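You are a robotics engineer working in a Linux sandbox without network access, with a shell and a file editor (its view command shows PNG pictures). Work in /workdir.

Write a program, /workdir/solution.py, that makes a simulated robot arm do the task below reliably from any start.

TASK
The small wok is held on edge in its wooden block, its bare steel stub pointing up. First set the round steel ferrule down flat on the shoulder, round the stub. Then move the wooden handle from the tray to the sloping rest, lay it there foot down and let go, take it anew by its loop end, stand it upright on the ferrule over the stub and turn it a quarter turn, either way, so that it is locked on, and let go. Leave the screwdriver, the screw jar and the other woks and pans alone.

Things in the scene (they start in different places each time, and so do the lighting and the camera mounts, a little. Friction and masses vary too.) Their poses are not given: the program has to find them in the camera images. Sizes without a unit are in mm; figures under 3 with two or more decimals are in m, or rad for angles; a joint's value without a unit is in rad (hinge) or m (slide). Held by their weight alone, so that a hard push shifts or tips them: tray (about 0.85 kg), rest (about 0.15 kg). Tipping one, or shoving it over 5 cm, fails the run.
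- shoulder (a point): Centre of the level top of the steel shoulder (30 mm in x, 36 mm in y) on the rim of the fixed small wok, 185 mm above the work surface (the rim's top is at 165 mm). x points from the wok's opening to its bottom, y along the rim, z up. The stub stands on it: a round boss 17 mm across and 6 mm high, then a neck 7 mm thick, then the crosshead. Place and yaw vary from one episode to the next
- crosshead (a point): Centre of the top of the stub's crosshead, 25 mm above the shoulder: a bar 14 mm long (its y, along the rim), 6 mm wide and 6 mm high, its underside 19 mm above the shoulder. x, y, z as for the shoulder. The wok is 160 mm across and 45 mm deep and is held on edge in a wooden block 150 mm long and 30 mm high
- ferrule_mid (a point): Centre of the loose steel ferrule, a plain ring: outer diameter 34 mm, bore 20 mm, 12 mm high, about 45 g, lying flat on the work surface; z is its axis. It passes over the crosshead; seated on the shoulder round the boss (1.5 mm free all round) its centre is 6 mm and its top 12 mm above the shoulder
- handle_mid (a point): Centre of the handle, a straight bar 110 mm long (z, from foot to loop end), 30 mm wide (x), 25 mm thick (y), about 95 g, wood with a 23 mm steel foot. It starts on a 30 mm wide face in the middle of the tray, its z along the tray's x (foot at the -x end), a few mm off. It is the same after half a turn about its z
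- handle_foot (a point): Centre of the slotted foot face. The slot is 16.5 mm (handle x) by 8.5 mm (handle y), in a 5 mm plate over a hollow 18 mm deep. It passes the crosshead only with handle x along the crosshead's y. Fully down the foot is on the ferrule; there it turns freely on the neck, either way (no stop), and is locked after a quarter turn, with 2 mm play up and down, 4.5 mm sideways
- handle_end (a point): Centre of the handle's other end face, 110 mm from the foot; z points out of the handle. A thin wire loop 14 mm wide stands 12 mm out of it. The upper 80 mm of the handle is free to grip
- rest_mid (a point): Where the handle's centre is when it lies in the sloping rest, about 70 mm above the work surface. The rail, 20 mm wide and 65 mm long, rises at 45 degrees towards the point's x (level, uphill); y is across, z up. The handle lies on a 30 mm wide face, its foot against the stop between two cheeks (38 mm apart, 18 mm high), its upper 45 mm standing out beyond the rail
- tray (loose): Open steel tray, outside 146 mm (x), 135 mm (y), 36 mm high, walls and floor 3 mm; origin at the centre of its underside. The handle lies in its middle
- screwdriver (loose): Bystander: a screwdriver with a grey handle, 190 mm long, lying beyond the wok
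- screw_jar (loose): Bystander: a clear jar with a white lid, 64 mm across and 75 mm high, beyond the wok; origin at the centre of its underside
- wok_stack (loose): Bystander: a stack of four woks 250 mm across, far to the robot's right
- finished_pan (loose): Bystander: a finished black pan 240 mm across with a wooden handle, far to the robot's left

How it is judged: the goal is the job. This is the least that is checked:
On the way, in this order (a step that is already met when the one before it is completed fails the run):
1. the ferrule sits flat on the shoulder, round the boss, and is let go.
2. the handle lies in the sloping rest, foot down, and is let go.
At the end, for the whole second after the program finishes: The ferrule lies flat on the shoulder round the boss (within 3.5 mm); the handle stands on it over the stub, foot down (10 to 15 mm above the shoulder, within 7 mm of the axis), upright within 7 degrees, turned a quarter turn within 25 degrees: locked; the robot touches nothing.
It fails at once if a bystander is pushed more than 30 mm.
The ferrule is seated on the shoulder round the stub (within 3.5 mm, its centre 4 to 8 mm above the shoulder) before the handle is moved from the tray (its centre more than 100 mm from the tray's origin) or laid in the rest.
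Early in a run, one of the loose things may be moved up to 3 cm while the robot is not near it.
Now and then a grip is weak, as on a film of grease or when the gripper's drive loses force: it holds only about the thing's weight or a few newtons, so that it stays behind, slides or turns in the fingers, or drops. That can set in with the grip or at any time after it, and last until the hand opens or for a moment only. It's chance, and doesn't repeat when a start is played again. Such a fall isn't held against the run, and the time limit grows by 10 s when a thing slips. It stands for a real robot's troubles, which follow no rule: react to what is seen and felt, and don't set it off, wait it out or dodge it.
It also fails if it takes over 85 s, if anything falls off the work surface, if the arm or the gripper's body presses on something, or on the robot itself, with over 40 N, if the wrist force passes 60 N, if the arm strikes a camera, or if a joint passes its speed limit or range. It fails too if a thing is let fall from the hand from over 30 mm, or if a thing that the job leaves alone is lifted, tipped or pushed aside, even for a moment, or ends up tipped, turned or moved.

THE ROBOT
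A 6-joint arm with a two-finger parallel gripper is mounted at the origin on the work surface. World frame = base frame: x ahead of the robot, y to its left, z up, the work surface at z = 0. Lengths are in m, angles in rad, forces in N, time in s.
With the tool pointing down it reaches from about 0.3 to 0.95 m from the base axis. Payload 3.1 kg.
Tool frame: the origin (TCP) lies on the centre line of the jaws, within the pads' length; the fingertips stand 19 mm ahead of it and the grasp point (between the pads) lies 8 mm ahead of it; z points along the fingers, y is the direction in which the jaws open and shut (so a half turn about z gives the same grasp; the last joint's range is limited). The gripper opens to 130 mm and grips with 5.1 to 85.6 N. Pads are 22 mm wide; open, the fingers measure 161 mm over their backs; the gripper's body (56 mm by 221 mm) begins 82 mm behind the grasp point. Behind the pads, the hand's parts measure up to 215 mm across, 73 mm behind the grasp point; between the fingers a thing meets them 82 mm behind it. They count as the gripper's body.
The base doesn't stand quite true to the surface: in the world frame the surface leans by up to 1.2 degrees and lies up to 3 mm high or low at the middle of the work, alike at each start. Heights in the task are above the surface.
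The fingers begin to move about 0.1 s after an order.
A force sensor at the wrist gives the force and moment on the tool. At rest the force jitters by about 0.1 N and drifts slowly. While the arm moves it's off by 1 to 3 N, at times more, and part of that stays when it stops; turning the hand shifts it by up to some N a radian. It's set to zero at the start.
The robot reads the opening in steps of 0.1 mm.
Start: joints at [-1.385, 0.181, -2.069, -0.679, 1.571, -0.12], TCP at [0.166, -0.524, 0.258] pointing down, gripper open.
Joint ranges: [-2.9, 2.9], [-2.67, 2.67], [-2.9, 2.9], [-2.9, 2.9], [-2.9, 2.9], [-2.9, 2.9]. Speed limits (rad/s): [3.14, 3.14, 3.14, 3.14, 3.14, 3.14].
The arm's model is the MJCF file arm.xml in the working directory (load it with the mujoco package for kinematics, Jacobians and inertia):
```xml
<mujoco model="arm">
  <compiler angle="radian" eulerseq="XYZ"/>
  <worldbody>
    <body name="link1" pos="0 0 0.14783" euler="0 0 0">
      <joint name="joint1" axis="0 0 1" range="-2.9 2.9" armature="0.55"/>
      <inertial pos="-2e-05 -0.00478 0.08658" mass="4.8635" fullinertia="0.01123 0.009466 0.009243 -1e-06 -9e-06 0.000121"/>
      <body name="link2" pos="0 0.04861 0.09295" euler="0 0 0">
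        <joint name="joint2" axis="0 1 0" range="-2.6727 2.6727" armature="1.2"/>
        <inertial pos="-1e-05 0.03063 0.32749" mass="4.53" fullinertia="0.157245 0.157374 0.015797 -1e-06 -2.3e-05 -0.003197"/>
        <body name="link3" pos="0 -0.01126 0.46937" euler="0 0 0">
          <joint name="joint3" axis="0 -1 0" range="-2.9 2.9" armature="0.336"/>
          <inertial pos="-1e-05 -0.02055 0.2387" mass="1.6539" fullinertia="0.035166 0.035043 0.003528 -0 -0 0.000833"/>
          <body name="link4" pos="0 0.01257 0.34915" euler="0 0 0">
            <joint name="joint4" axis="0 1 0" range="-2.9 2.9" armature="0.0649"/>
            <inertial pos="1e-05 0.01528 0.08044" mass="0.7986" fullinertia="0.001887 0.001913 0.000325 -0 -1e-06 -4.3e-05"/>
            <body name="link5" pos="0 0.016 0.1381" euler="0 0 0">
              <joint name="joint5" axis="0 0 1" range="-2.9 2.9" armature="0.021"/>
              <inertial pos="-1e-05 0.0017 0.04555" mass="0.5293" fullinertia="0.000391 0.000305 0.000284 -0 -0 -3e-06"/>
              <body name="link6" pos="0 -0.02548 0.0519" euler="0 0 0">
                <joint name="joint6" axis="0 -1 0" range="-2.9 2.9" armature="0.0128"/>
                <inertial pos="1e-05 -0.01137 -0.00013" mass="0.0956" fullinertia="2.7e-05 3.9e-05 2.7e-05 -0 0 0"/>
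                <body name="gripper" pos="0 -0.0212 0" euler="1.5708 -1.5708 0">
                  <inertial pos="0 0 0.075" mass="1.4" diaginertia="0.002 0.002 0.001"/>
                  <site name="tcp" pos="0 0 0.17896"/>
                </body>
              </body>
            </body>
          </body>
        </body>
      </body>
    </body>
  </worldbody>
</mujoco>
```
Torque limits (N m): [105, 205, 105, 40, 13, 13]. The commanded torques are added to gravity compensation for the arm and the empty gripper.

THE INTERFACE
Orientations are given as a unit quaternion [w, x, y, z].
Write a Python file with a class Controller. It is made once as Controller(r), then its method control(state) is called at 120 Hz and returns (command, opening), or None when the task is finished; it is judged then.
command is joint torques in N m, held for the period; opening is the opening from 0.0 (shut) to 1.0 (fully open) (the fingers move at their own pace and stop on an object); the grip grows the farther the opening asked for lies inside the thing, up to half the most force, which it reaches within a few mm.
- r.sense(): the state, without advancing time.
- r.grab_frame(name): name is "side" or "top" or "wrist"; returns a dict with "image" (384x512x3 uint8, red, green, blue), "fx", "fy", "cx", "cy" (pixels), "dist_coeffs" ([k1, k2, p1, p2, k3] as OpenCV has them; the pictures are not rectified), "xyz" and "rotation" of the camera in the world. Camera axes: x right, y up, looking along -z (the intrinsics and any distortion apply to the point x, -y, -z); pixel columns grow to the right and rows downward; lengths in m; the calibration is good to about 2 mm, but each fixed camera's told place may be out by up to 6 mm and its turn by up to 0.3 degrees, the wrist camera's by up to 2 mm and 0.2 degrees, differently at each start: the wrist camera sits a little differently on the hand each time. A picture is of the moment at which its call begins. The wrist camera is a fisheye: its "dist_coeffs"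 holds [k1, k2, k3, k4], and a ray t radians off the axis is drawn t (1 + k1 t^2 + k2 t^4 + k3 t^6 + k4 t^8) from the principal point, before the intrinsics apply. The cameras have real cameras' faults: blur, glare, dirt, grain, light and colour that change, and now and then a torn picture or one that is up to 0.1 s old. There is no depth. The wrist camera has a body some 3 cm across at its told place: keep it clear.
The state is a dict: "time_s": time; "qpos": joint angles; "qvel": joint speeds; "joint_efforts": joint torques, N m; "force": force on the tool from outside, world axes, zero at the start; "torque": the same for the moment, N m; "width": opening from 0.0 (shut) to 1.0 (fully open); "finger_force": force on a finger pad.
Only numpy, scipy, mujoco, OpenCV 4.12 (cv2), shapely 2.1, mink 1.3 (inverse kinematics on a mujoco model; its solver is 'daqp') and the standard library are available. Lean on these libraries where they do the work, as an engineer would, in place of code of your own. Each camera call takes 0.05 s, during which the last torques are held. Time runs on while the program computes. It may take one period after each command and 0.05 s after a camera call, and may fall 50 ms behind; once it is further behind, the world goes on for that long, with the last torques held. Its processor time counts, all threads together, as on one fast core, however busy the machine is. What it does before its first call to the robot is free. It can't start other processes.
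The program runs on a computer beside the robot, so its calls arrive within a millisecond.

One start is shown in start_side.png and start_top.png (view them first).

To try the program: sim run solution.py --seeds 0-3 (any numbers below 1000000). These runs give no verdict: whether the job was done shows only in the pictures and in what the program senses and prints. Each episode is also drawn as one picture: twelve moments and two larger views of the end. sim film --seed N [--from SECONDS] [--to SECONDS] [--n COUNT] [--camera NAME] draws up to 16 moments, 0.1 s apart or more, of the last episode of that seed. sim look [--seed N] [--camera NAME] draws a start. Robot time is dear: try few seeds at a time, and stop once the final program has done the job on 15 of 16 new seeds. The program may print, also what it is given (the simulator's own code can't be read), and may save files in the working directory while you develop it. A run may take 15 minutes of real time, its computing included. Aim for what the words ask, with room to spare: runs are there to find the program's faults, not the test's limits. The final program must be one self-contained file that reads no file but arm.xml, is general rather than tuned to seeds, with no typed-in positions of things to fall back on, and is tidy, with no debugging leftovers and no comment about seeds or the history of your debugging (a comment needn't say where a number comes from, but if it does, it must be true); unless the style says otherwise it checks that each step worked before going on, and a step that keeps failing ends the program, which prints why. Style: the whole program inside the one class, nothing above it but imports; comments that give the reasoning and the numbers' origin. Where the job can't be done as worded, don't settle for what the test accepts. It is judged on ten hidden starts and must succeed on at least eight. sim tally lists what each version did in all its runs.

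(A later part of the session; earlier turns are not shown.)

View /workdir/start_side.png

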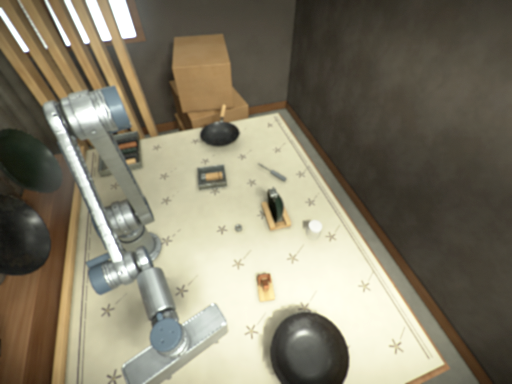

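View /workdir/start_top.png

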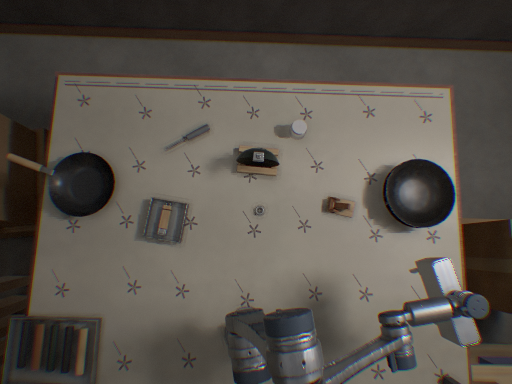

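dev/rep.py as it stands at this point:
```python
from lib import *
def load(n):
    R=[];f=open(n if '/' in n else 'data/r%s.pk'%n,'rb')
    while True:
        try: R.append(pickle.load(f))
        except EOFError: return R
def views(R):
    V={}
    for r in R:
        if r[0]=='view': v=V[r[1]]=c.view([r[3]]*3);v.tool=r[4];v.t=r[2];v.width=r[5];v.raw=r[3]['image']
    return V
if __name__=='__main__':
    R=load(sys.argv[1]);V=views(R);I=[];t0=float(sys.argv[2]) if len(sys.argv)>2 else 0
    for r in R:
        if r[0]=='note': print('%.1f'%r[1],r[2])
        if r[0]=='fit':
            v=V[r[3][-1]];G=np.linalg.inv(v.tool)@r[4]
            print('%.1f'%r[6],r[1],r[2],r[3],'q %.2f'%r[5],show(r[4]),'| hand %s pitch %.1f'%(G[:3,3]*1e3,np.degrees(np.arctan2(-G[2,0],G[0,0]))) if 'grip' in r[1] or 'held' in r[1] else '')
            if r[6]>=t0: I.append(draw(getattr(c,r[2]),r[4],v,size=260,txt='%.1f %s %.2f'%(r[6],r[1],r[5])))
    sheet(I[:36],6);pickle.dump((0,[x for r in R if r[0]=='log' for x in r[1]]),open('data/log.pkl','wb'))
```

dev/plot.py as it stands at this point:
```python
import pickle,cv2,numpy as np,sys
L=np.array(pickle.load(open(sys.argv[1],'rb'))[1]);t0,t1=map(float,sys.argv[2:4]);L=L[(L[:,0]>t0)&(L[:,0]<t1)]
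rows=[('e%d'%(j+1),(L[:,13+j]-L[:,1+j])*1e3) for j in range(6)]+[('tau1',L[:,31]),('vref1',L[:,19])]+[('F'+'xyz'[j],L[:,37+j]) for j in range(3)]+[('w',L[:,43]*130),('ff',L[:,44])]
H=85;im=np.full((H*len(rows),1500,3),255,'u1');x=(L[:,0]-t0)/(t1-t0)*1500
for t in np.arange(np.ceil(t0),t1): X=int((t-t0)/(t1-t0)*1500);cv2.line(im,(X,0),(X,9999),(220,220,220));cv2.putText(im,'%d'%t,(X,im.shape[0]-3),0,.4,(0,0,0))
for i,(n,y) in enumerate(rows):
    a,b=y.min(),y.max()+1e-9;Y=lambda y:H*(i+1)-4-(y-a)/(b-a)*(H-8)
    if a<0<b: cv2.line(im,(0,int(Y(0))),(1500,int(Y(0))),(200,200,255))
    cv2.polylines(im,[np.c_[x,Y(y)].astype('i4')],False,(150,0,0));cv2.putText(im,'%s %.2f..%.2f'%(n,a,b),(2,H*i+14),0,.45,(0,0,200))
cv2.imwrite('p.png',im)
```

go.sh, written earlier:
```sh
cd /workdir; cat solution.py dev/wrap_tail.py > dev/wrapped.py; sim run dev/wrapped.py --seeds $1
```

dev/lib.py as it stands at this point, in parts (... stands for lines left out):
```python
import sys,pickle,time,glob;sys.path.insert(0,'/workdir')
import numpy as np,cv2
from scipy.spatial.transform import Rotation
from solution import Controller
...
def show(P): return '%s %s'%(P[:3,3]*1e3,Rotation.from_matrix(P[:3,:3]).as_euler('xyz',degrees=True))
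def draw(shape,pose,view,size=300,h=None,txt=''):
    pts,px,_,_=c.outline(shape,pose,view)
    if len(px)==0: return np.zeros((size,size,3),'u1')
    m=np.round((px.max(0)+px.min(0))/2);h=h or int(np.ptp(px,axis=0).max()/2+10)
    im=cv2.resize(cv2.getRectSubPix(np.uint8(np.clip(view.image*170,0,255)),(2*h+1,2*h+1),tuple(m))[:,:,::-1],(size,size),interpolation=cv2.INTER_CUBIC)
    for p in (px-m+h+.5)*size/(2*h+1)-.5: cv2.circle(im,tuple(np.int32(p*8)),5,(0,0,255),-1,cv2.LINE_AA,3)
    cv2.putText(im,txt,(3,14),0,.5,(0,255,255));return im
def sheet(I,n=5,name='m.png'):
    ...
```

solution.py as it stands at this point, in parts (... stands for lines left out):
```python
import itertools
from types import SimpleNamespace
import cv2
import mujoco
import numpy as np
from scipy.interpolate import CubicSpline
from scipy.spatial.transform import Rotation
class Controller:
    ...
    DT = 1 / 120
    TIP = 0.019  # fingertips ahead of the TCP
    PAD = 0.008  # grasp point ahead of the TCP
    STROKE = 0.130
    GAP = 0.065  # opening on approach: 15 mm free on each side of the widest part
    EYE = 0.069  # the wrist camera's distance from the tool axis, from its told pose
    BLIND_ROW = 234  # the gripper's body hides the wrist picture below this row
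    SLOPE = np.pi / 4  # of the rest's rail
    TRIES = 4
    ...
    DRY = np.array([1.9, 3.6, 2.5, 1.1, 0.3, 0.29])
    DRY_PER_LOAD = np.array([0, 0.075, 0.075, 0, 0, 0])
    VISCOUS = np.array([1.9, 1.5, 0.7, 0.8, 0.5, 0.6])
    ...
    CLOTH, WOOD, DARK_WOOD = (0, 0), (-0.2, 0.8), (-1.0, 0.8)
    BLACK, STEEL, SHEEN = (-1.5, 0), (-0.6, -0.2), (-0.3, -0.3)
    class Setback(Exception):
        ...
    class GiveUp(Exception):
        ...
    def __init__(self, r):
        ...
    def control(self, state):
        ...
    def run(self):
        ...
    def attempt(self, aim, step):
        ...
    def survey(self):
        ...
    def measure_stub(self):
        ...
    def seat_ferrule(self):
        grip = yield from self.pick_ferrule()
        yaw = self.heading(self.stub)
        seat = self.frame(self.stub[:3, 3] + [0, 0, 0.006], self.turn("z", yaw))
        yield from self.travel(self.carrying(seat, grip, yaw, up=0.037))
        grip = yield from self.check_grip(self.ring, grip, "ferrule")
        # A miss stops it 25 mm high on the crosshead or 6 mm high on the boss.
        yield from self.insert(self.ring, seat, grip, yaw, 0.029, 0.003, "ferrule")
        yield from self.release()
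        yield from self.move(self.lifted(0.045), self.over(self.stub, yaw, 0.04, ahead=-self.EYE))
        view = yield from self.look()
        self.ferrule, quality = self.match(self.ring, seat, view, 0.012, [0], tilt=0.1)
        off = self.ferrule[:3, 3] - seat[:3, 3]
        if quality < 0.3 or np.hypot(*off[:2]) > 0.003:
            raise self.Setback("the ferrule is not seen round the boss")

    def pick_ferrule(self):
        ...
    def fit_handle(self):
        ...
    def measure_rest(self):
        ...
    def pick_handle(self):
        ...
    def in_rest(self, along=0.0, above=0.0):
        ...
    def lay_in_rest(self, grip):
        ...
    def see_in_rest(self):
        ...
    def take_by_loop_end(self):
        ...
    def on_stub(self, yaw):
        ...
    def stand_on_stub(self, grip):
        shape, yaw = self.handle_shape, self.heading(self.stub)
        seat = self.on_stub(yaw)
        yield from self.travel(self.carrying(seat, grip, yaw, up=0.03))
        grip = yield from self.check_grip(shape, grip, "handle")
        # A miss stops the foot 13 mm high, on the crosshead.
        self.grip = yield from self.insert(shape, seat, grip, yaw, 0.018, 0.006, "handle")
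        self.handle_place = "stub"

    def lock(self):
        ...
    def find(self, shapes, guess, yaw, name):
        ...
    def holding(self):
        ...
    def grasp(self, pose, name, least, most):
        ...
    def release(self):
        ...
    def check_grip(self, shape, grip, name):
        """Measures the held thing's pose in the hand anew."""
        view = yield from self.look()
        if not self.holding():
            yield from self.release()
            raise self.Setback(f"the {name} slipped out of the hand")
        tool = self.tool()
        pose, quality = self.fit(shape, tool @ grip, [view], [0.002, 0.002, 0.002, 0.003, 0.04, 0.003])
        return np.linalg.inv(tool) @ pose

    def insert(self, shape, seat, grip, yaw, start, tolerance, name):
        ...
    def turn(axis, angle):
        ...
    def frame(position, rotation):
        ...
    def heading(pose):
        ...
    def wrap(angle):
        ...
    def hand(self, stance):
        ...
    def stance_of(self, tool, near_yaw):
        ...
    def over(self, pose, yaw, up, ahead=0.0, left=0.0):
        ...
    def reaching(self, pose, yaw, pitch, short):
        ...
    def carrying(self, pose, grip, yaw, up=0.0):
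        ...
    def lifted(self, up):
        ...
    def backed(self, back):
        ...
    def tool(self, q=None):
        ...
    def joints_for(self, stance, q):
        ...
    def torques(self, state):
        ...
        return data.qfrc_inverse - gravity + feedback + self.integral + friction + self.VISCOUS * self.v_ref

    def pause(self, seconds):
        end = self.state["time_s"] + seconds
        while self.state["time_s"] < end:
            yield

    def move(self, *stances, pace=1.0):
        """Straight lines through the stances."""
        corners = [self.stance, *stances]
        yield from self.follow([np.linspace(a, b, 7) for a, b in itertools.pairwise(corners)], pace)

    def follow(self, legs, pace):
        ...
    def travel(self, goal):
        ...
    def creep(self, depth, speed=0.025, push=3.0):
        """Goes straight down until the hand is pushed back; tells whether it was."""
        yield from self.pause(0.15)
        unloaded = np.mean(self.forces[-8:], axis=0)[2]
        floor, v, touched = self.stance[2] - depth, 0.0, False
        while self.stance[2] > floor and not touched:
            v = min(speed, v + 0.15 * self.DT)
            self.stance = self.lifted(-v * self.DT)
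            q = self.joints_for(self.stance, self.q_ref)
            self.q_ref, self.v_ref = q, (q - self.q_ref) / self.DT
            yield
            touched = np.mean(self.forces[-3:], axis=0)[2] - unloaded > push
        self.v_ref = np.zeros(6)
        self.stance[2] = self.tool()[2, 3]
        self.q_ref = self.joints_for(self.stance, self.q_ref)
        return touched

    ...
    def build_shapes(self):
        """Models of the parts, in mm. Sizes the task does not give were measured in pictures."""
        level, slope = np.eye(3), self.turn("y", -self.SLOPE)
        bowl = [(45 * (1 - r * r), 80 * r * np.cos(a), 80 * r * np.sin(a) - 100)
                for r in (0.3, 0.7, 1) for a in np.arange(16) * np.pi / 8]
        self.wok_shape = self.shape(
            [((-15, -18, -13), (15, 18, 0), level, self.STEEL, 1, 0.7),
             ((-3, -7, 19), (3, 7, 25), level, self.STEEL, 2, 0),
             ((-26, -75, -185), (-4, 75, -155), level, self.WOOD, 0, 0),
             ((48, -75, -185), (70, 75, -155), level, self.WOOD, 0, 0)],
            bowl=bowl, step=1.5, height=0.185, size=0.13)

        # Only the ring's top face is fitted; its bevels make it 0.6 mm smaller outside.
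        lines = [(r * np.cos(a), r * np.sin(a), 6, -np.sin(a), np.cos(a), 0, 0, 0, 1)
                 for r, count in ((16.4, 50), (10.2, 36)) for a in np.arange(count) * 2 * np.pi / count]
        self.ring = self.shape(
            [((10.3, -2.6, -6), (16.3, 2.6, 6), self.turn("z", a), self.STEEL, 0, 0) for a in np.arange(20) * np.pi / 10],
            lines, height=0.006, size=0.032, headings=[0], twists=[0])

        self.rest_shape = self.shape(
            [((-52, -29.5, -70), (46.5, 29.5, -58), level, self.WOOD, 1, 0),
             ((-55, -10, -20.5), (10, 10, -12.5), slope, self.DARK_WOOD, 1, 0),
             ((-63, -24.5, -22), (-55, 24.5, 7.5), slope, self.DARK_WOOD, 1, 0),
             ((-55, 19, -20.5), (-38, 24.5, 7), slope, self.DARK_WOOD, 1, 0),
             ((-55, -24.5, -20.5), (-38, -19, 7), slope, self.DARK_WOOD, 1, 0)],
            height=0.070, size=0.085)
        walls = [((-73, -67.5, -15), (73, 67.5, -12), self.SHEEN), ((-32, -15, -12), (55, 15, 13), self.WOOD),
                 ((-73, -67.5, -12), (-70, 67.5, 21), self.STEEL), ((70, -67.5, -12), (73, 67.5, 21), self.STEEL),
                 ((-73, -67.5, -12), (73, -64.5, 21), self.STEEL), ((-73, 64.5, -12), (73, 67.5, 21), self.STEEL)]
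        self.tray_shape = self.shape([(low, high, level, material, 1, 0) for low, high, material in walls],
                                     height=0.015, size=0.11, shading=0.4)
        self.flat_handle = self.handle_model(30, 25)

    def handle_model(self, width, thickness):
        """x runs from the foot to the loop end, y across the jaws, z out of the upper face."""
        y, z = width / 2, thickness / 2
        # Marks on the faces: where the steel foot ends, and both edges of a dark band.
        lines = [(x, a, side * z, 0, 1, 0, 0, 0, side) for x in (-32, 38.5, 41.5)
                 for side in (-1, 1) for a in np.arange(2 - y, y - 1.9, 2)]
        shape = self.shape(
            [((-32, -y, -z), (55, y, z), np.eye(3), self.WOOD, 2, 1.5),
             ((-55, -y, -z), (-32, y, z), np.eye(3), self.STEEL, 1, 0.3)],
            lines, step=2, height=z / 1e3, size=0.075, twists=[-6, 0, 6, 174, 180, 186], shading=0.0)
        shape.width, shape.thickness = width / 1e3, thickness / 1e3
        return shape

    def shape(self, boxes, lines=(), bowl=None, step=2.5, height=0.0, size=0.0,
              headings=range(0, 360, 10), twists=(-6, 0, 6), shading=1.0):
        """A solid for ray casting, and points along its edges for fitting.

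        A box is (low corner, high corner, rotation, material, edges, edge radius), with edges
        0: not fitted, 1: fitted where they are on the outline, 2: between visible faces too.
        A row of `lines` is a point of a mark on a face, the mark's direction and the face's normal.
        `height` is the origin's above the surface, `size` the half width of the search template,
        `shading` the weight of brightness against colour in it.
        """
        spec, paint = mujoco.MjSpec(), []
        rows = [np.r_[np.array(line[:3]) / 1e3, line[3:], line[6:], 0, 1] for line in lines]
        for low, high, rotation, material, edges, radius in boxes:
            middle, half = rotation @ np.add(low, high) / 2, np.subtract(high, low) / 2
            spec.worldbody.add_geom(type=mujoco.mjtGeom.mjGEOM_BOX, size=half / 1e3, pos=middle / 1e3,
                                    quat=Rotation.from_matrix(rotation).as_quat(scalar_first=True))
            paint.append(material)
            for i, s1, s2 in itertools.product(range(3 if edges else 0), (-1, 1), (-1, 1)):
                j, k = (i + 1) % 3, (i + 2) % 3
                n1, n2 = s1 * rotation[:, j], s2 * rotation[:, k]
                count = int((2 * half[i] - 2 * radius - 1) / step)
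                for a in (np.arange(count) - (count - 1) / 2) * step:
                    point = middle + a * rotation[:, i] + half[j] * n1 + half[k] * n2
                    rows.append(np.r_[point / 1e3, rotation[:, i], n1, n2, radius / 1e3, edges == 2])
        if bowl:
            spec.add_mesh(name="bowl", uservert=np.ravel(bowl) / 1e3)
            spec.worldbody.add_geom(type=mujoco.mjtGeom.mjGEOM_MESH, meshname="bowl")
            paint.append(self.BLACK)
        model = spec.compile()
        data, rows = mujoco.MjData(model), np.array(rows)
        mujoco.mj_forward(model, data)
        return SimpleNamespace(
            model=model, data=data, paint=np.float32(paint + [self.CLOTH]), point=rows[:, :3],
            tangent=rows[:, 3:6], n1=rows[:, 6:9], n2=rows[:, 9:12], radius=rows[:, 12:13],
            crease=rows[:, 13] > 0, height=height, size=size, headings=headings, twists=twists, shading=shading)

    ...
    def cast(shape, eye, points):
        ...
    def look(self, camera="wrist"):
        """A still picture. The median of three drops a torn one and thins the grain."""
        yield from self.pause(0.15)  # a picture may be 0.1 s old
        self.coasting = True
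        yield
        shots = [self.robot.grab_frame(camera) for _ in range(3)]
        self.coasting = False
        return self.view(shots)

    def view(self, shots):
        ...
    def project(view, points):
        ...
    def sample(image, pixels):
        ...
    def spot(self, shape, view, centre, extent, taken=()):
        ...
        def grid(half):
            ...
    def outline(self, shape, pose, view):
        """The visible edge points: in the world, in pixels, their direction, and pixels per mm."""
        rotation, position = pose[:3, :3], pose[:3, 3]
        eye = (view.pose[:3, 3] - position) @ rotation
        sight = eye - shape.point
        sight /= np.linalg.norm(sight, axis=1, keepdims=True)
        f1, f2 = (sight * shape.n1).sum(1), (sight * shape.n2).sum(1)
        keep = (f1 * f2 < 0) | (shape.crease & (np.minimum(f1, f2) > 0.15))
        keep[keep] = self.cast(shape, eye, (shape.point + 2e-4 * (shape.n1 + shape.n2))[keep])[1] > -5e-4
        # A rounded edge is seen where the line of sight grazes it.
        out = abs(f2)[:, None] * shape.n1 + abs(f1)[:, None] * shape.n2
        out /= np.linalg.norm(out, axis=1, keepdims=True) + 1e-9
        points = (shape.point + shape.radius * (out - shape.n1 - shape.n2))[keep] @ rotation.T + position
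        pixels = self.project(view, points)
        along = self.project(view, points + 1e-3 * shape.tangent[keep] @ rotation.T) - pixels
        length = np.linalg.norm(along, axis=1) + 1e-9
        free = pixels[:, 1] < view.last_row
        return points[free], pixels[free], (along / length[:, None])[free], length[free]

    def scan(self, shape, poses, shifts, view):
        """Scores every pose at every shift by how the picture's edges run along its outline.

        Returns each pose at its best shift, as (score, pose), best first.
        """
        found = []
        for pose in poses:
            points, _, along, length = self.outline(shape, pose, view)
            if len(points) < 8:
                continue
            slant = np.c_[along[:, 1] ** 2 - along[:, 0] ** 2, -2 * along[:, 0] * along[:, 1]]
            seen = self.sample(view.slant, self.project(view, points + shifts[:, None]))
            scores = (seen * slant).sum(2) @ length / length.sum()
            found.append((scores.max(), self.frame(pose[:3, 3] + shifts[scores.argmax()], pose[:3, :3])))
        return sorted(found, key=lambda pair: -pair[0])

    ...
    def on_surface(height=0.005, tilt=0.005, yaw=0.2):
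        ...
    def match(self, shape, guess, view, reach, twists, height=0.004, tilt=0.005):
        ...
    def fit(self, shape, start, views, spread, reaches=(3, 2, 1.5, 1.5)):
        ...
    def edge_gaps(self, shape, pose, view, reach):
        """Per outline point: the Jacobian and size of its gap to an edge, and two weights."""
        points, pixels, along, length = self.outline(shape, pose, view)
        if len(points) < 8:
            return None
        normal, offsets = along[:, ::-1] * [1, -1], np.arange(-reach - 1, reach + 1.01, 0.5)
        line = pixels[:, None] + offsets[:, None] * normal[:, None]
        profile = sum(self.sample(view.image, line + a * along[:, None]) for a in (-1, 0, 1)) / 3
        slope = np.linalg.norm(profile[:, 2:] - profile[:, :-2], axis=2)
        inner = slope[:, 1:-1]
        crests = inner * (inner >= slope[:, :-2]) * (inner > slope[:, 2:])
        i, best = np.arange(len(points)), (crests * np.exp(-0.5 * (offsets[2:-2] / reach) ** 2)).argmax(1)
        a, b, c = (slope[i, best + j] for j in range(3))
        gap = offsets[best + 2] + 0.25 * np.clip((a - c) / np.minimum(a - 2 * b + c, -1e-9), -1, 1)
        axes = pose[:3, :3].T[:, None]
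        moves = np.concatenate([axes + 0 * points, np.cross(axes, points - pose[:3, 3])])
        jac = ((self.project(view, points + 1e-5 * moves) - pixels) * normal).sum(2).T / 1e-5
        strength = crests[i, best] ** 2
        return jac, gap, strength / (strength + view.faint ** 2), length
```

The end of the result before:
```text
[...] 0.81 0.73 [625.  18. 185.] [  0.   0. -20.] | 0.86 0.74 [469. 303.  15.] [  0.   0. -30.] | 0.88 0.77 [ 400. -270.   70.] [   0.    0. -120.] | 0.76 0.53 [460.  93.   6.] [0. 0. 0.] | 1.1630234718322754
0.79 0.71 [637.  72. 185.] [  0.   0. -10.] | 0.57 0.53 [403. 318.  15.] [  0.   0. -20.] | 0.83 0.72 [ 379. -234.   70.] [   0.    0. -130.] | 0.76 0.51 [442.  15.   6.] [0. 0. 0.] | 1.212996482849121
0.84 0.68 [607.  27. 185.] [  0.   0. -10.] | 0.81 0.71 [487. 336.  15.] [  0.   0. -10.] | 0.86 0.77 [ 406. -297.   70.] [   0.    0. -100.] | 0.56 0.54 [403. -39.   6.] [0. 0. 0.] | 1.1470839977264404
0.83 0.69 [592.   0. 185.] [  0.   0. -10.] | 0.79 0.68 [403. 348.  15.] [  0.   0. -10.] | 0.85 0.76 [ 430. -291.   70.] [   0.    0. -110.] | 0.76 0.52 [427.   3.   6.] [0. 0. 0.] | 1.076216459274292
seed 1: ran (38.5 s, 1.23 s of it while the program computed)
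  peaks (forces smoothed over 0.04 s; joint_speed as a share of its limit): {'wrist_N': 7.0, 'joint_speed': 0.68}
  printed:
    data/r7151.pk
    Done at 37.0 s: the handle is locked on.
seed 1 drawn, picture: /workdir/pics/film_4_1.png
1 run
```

```bash
cd /workdir; python dev/rep.py 7151; python dev/plot.py data/log.pkl 24 37
```

View /workdir/m.png

View /workdir/p.png

View /workdir/pics/film_4_1.png

```text
3.3 measure_stub wok_shape [1] q 0.83 [610.7  77.3 182.2] [-0.   0.  17.5] 
4.0 measure_stub wok_shape [1, 2] q 0.82 [610.6  77.3 181.6] [-0.   0.1 18.1] 
4.9 measure_stub wok_shape [1, 2, 3] q 0.76 [610.5  77.4 182.3] [-0.1  0.1 18. ] 
5.6 measure_stub wok_shape [1, 2, 3, 4] q 0.79 [610.4  77.5 182.6] [-0.2  0.1 18.4] 
7.2 find ring [5] q 0.69 [415.4 -37.4   6.4] [-0.  0.  0.] 
7.2 find ring [5] q 0.05 [455.3 -70.4   6. ] [-0. -0. -0.] 
7.9 pick_ferrule ring [5, 6] q 0.75 [414.7 -38.4   2.8] [-0.  -0.  18.4] 
8.8 creep True went 4.7 at [414.8 -38.6  17.1]
9.4 grasp w 32.9 ff 42.8 grip [ 0.   0.  15.8] pitch 0.0
9.8 check_grip ring [7] q 0.76 [414.7 -37.2  28.1] [ 0.2  0.6 18.3] | hand [ 0.4 -0.5 15.1] pitch -0.6
11.8 check_grip ring [8] q 0.65 [610.4  77.5 225.7] [-0.  -0.1 18.6] | hand [ 0.3  0.4 14.9] pitch -0.4
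13.4 creep True went 28.7 at [610.3  77.9 203.8]
14.7 seat_ferrule ring [9] q 0.87 [611.   78.4 189.8] [-0.4 -0.4 18.4] 
16.9 find rest_shape [10] q 0.80 [ 415.3 -334.1   72.9] [   0.    -0.  -115.4] 
16.9 find rest_shape [10] q 0.43 [ 426.4 -313.6   69.8] [ 0.   0.1 63.3] 
17.6 measure_rest rest_shape [10, 11] q 0.74 [ 415.2 -334.    73.5] [   0.    -0.1 -115.7] 
19.9 find flat_handle [12] q 0.94 [408.8 296.9   7.5] [ 0.  -0.  -5.4] 
19.9 find flat_handle [12] q 0.65 [431.5 294.8   8.5] [ -0.    0.  174.6] 
21.0 pick_handle flat_handle [12, 13] q 0.85 [408.7 296.7   8.6] [-0.  -0.2 -5.5] 
21.9 grasp w 29.7 ff 42.7 grip [ 9.8  0.  10. ] pitch 25.2
22.5 check_grip flat_handle [14] q 0.62 [408.  296.8  57.4] [-0.  -2.6 -5.5] | hand [ 9.6 -0.1 11.1] pitch 27.6
24.7 check_grip flat_handle [15] q 0.74 [ 415.7 -334.   119.3] [   0.1  -43.7 -115.8] | hand [ 9.3 -0.4 10.5] pitch 26.2
25.9 creep True went 12.2 at [ 420.9 -322.8   78.9]
27.2 see_in_rest flat_handle [16] q 0.65 [ 413.3 -334.8   74.2] [  -1.6  -45.  -117.3] 
28.5 take_by_loop_end flat_handle [16, 17] q 0.62 [ 413.7 -334.7   71.7] [  -2.3  -44.8 -116.1] 
29.6 grasp w 29.7 ff 42.6 grip [-0.1  0.  35. ] pitch 89.8
30.1 check_grip flat_handle [18] q 0.75 [ 414.9 -332.7  111.6] [  -0.   -43.6 -115.6] | hand [-1.1 -0.2 35.9] pitch 88.6
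32.4 check_grip flat_handle [19] q 0.66 [609.3  77.3 277.8] [ 176.9  -89.8 -158.5] | hand [-2.1  0.7 37.4] pitch 88.8
33.9 creep False went 21.5 at [612.2  78.9 283.5]
36.1 creep True went 1.0 at [612.1  76.5 283.3]
37.0 lock flat_handle [20] q 0.57 [610.5  81.  248.2] [ 103.5  -89.7 -175.2]
```

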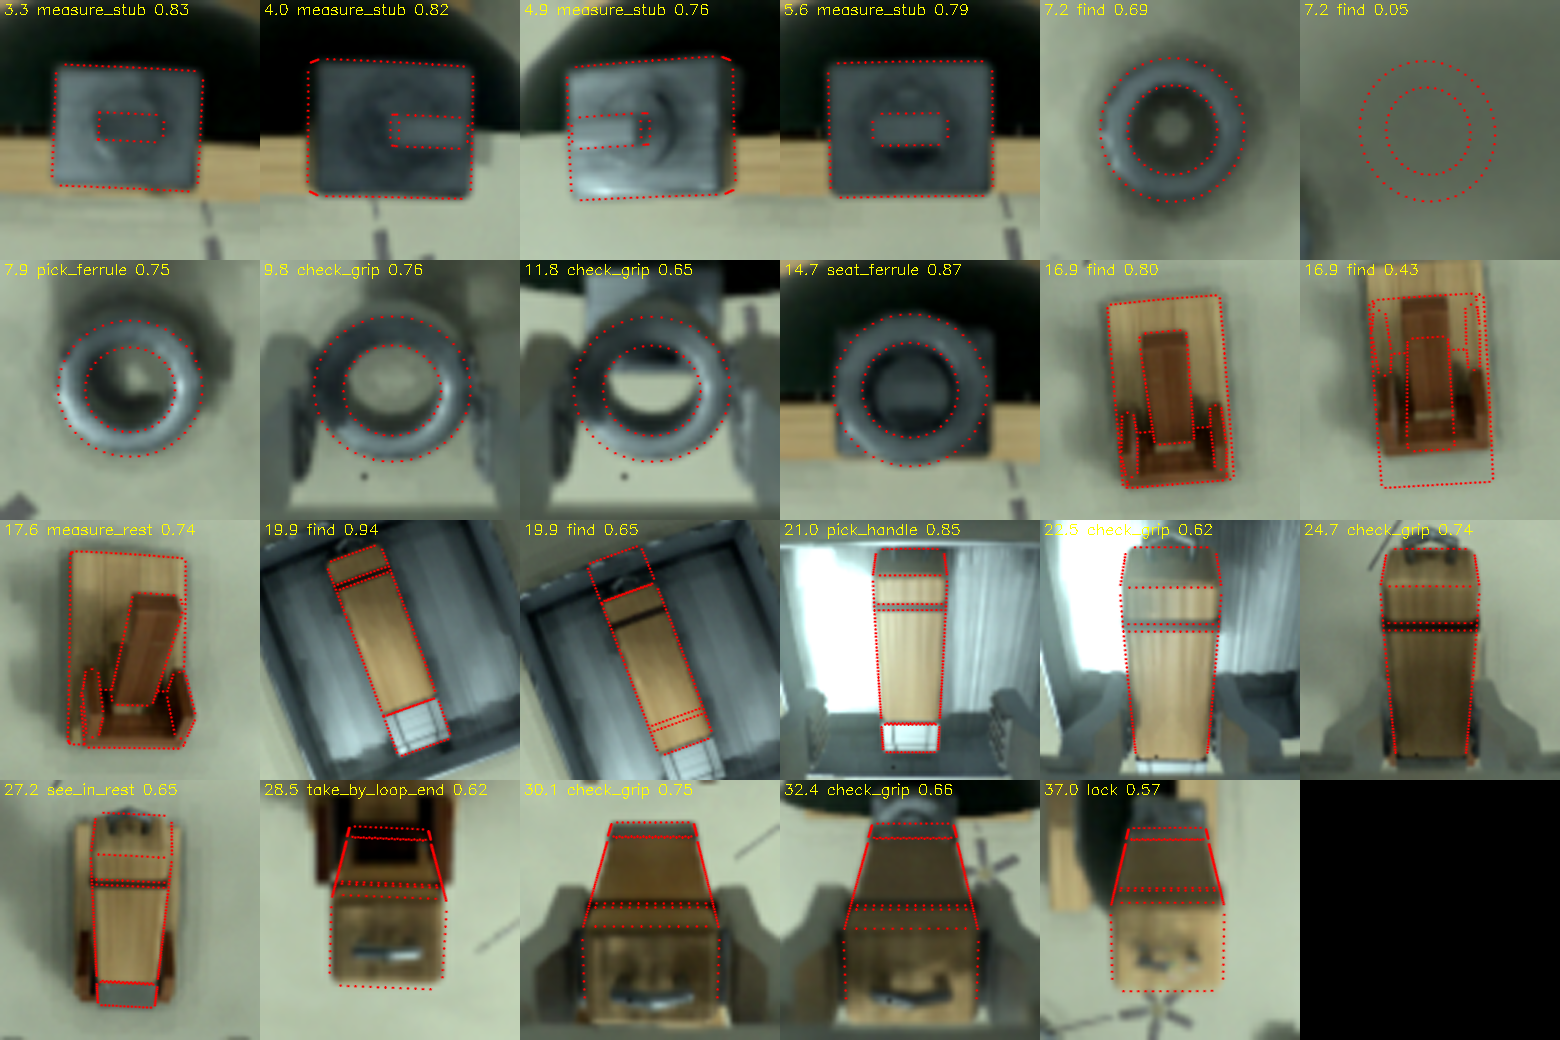

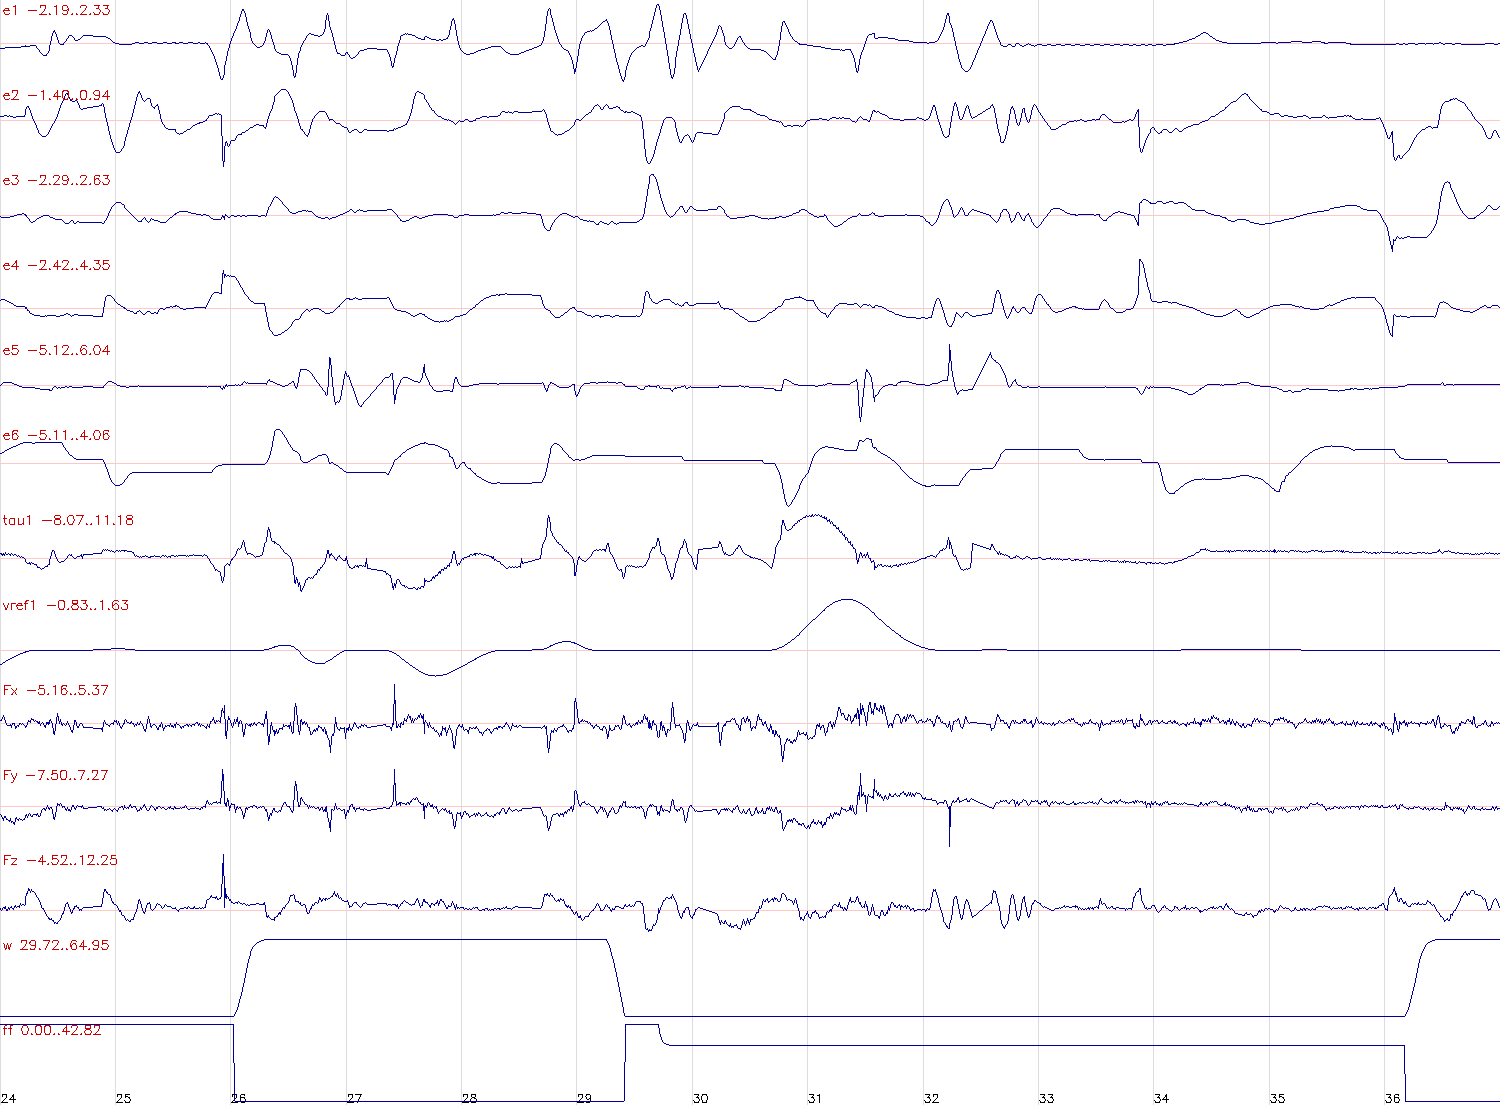

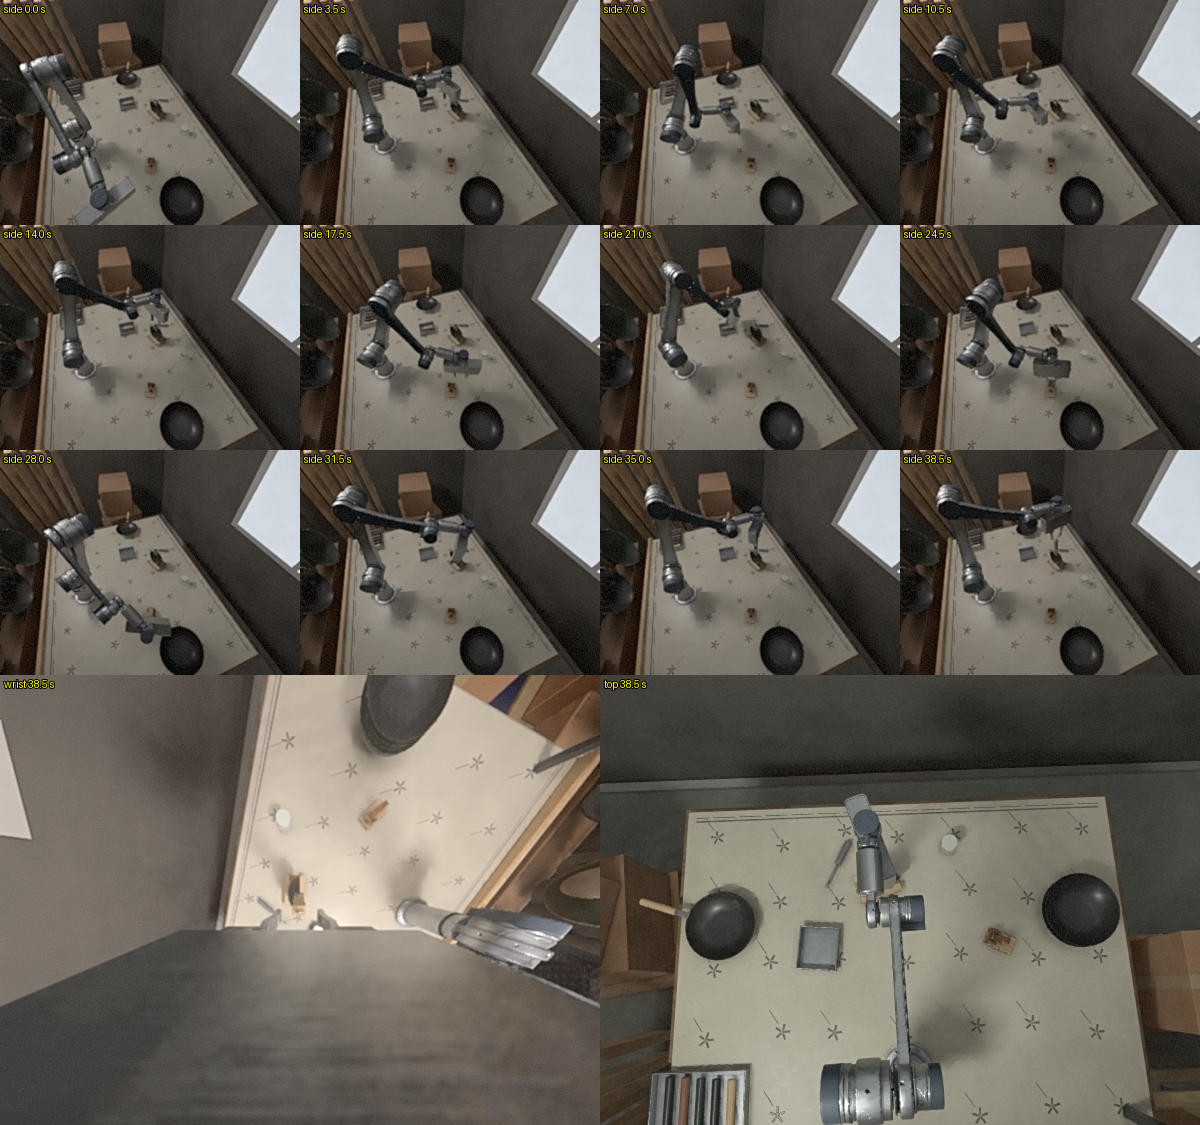

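```bash
cd /workdir; cat > dev/hfit.py <<'E'
from rep import *
R=load('7151');V=views(R);F=[r for r in R if r[0]=='fit' and r[2]=='flat_handle']
def model(p):
    y,z=p['w']/2,p['t']/2
    lines=[(x,a,s*(z+h),0,1,0,0,0,s) for x,h in ((-32,0),(p['b0'],p['bh']),(p['b1'],p['bh'])) for s in (-1,1) for a in np.arange(3-15,15-2.9,2)]
    return c.shape([((-32,-y,-z),(55,y,z),np.eye(3),c.WOOD,2,p['r']),((-55,-15,-12.5),(-32,15,12.5),np.eye(3),c.STEEL,1,p['rf'])],lines,step=2)
p=dict(w=30,t=25,r=1.5,b0=38.5,b1=41.5,bh=0,rf=.3)
sets=[F[i] for i in (2,3,4,6,7,8,9)]
def cost(p,pr=False):
    m=model(p);tot=0;I=[]
    for f in sets:
        vs=[V[i] for i in f[3]];P,q=c.fit(m,f[4],vs,[.01,.01,.01,.02,.1,.02],(2,1.5,1.5))
        for v in vs:
            _,g,w,l=c.edge_gaps(m,P,v,1.5);tot+=(w*np.exp(-g*g/.5))@l/l.sum()
            if pr:I.append(draw(m,P,v,500))
        if pr: print(f[1],q,show(P),show(np.linalg.inv(vs[-1].tool)@P))
    if pr: sheet(I,3)
    return tot
for it in range(3):
    for k in p:
        C=[a for a in p[k]+np.array([-1,-.5,0,.5,1])*(1 if it==0 else .5) if a>=0];S=[cost({**p,k:a}) for a in C];p[k]=float(C[np.argmax(S)])
    print(p,max(S))
cost(p,True)
E
python dev/hfit.py
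```

View /workdir/m.png

```text
{'w': 29.5, 't': 24.0, 'r': 1.5, 'b0': 37.5, 'b1': 42.0, 'bh': 0.0, 'rf': 0.8} 5.8260600183695175
{'w': 29.5, 't': 23.75, 'r': 1.5, 'b0': 37.5, 'b1': 42.0, 'bh': 0.0, 'rf': 0.8} 5.84548647884109
{'w': 29.5, 't': 23.75, 'r': 1.5, 'b0': 37.5, 'b1': 42.0, 'bh': 0.0, 'rf': 0.8} 5.84548647884109
pick_handle 0.8726279184446719 [408.9 296.7   9.3] [-0.2 -1.1 -5.4] [ 8.9  0.4 63.7] [179.8  26.   -0.2]
check_grip 0.6389079347029802 [409.1 296.7  57.8] [-0.1 -3.  -5.6] [10.5 -0.1 10.3] [179.9  28.    0.1]
check_grip 0.7628088094896839 [ 416.1 -333.8  121.8] [   0.2  -43.9 -116.3] [ 9.7 -0.6  8. ] [-180.    26.4    0.5]
take_by_loop_end 0.722234264345803 [ 414.1 -334.2   71.2] [  -1.4  -44.5 -116.2] [  1.5  -0.8 112.8] [-149.7   89.4   32. ]
check_grip 0.8757434927413144 [ 414.3 -333.4  111.5] [  -0.1  -43.2 -115.3] [-0.4 -0.  35.4] [173.4  88.2  -6.8]
check_grip 0.6029543669728715 [609.3  77.2 277.1] [-172.3  -88.8 -169.6] [-2.1  0.8 38.1] [129.5  89.7 -50.2]
lock 0.6504079612784877 [611.1  79.  250.8] [173.6 -88.  114.4] [ -4.6  -0.5 102.1] [-16.   89.1 164.3]
```

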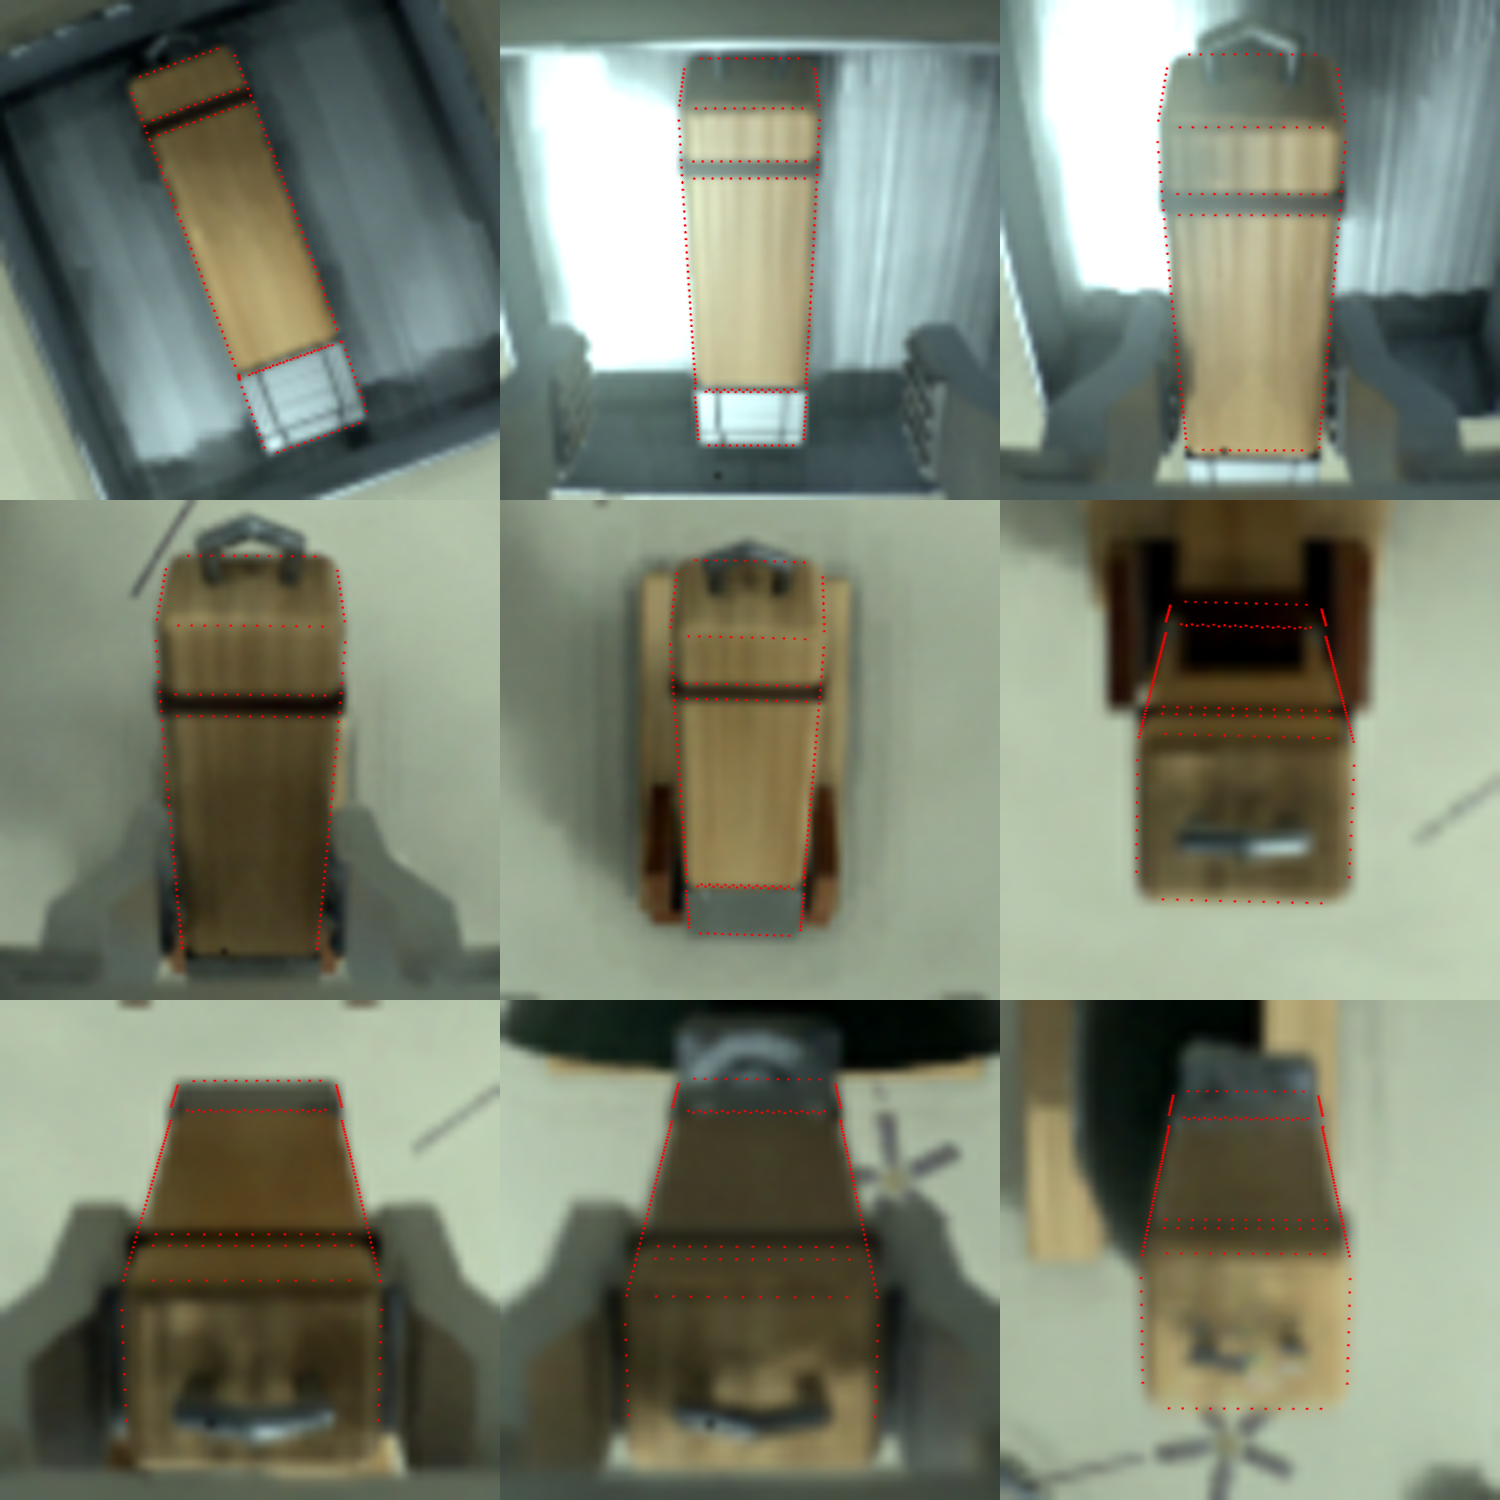

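```bash
cd /workdir; python - <<'E'
s=open('solution.py').read()
def rep(a,b):
    global s
    assert s.count(a)==1,(s.count(a),a);s=s.replace(a,b)
rep('''        lines = [(x, a, side * z, 0, 1, 0, 0, 0, side) for x in (-32, 38.5, 41.5)
                 for side in (-1, 1) for a in np.arange(2 - y, y - 1.9, 2)]''','''        lines = [(x, a, side * (z + proud), 0, side, 0, 0, 0, side, step)
                 for x, proud, step in ((-32, 0, 0), (37.7, 0.3, -1), (42, 0, 1))
                 for side in (-1, 1) for a in np.arange(3 - y, y - 2.9, 2)]''')
rep("((-32, -y, -z), (55, y, z), np.eye(3), self.WOOD, 2, 1.5)","((-32, 0.2 - y, 0.3 - z), (55, y - 0.2, z - 0.3), np.eye(3), self.WOOD, 2, 1.5)")
rep("self.STEEL, 1, 0.3)","self.STEEL, 1, 0.6)")
rep("np.cos(a), 0, 0, 0, 1)","np.cos(a), 0, 0, 0, 1, 0)")
rep("line[3:], line[6:], 0, 1]","line[3:9], line[6:9], 0, 1, line[9]]")
rep("radius / 1e3, edges == 2]","radius / 1e3, edges == 2, 0]")
rep("crease=rows[:, 13] > 0,","crease=rows[:, 13] > 0, polarity=rows[:, 14],")
rep("(along / length[:, None])[free], length[free]","(along / length[:, None])[free], length[free], shape.polarity[keep][free]")
rep("points, _, along, length = self.outline","points, _, along, length, _ = self.outline")
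rep("points, pixels, along, length = self.outline","points, pixels, along, length, polarity = self.outline")
rep('''        slope = np.linalg.norm(profile[:, 2:] - profile[:, :-2], axis=2)
''','''        change = profile[:, 2:] - profile[:, :-2]
        slope = np.linalg.norm(change, axis=2) * (change.sum(2) * polarity[:, None] >= 0)
''')
rep('''        yield from self.pause(0.15)  # a picture may be 0.1 s old
        self.coasting = True
        yield
        shots = [self.robot.grab_frame(camera) for _ in range(3)]
        self.coasting = False
        return self.view(shots)
''','''        yield from self.settle()
        self.coasting = True
        yield
        shots = [self.robot.grab_frame(camera)]
        tool = self.tool(self.robot.sense()["qpos"])
        shots += [self.robot.grab_frame(camera) for _ in range(2)]
        self.coasting = False
        view = self.view(shots)
        view.tool = tool
        return view
''')
rep('''    def move(self, *st''','''    def settle(self):
        """Waits until the hand has kept within 0.2 mm for 0.1 s, the age a picture may have."""
        trail = []
        for _ in range(100):
            trail = trail[-12:] + [self.tool()[:3, 3]]
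            if len(trail) > 12 and np.ptp(trail, axis=0).max() < 0.0002:
                return
            yield

    def move(self, *st''')
rep("        tool = self.tool()\n        pose, q","        tool = view.tool\n        pose, q")
rep('''        yield from self.travel(self.carrying(seat, grip, yaw, up=0.03))
        grip = yield from self.check_grip(shape, grip, "handle")
''','''        yield from self.travel(self.carrying(seat, grip, yaw, up=0.025) - [*self.turn("z", yaw)[:, 0] * 0.09, 0, 0])
        grip = yield from self.check_grip(shape, grip, "handle")
        self.fit(self.wok_shape, self.stub, [self.last_view], self.on_surface(1e-4, 1e-4, 1e-4))
        yield from self.move(self.carrying(seat, grip, yaw, up=0.025), pace=0.7)
''')
rep("        view.tool = tool\n","        view.tool = tool\n        self.last_view = view\n")
rep('''        yield from self.travel(self.carrying(seat, grip, yaw, up=0.037))
        grip = yield from self.check_grip(self.ring, grip, "ferrule")
''','''        yield from self.travel(self.carrying(seat, grip, yaw, up=0.037) - [*self.turn("z", yaw)[:, 0] * 0.07, 0, 0])
        grip = yield from self.check_grip(self.ring, grip, "ferrule")
        self.fit(self.wok_shape, self.stub, [self.last_view], self.on_surface(1e-4, 1e-4, 1e-4))
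        yield from self.move(self.carrying(seat, grip, yaw, up=0.037), pace=0.7)
''')
rep("yield from self.pause(0.15)\n        unloaded","yield from self.settle()\n        unloaded")
open('solution.py','w').write(s)
E
sed -i 's/pts,px,_,_=c.outline(shape,pose,view)/pts,px=c.outline(shape,pose,view)[:2]/' dev/lib.py
cat > dev/pol.py <<'E'
from rep import *
R=load('7151');V=views(R)
for f in [r for r in R if r[0]=='fit' and r[2]=='flat_handle']:
    o=[]
    for sg in (1,-1):
        c.flat_handle.polarity*=sg;P,q=c.fit(c.flat_handle,f[4],[V[i] for i in f[3]],[.002,.002,.002,.003,.04,.003]);c.flat_handle.polarity*=sg;o+=['%.2f'%q,show(np.linalg.inv(V[f[3][-1]].tool)@P)]
    print(f[1],*o)
E
python dev/pol.py
```

```text
find 0.78 [75.5  6.8 85.4] [-180.     2.   -20.3] 0.92 [75.6  6.8 85. ] [-180.     1.6  -20.3]
find 0.66 [96.9 -1.1 84.1] [180.   -0.7 159.7] 0.67 [96.9 -1.1 84.1] [180.   -0.7 159.7]
pick_handle 0.75 [ 8.8  0.4 63.6] [-180.    26.8   -0.1] 0.86 [ 9.1  0.4 64.3] [-180.    25.8   -0.1]
check_grip 0.52 [10.3 -0.1 10.9] [-180.    28.6    0.1] 0.64 [10.3 -0.2 11.2] [-180.    27.1    0. ]
check_grip 0.52 [ 9.5 -0.4  9.1] [-180.    26.2    0.1] 0.74 [ 9.6 -0.4  9.7] [-180.    26.2    0.1]
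see_in_rest 0.67 [43.   1.7 89. ] [178.4  42.7   1.6] 0.71 [42.1  1.5 88.7] [178.3  45.    1.5]
take_by_loop_end 0.67 [  1.4  -0.7 110.7] [-174.8   87.1    7.7] 0.69 [  1.7  -0.7 112.5] [-158.3   89.3   24.2]
check_grip 0.64 [-1.1 -0.1 36.1] [177.9  88.6  -2.1] 0.88 [-1.  -0.1 36. ] [178.1  88.4  -1.9]
check_grip 0.63 [-2.6  0.7 37.4] [  27.4   89.9 -152.6] 0.70 [-1.9  0.7 38.1] [177.5  88.6  -2.5]
lock 0.61 [ -5.7  -0.5 104.5] [-22.6  89.2 157.5] 0.68 [ -5.8  -0.5 104.6] [-19.7  89.1 160.4]
```

```bash
cd /workdir; sed -i 's/(37.7, 0.3, -1), (42, 0, 1)/(37.7, 0.3, 1), (42, 0, -1)/' solution.py; bash dev/go.sh 2-7
```

```text
seed 2: ran (61.79 s, 1.05 s of it while the program computed)
  peaks (forces smoothed over 0.04 s; joint_speed as a share of its limit): {'wrist_N': 6.0, 'joint_speed': 0.68}
  printed:
    data/r0227.pk
    24.2 s, trying to fit the handle: the handle slipped out of the hand
    Giving up: the handle does not go down over the stub
seed 3: ran (42.12 s, 1.11 s of it while the program computed)
  peaks (forces smoothed over 0.04 s; joint_speed as a share of its limit): {'wrist_N': 6.45, 'joint_speed': 0.66}
  printed:
    data/r4306.pk
    Done at 40.7 s: the handle is locked on.
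seed 4: ran (42.13 s, 1.03 s of it while the program computed)
  peaks (forces smoothed over 0.04 s; joint_speed as a share of its limit): {'wrist_N': 7.05, 'joint_speed': 0.69}
  printed:
    data/r3952.pk
    Done at 40.7 s: the handle is locked on.
seed 5: ran (54.9 s, 1.05 s of it while the program computed)
  peaks (forces smoothed over 0.04 s; joint_speed as a share of its limit): {'wrist_N': 7.49, 'joint_speed': 0.69}
  printed:
    data/r7690.pk
    Giving up: the handle does not go down over the stub
seed 6: ran (42.86 s, 1.09 s of it while the program computed)
  peaks (forces smoothed over 0.04 s; joint_speed as a share of its limit): {'wrist_N': 6.24, 'joint_speed': 0.67}
  printed:
    data/r8902.pk
    Done at 41.4 s: the handle is locked on.
seed 7: ran (55.65 s, 1.14 s of it while the program computed)
  peaks (forces smoothed over 0.04 s; joint_speed as a share of its limit): {'wrist_N': 7.87, 'joint_speed': 0.69}
  printed:
    data/r2114.pk
    Giving up: the handle does not go down over the stub
seed 2 drawn, picture: /workdir/pics/film_10_2.png
seed 3 drawn, picture: /workdir/pics/film_10_3.png
seed 4 drawn, picture: /workdir/pics/film_10_4.png
seed 5 drawn, picture: /workdir/pics/film_10_5.png
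seed 6 drawn, picture: /workdir/pics/film_10_6.png
seed 7 drawn, picture: /workdir/pics/film_10_7.png
6 run
```

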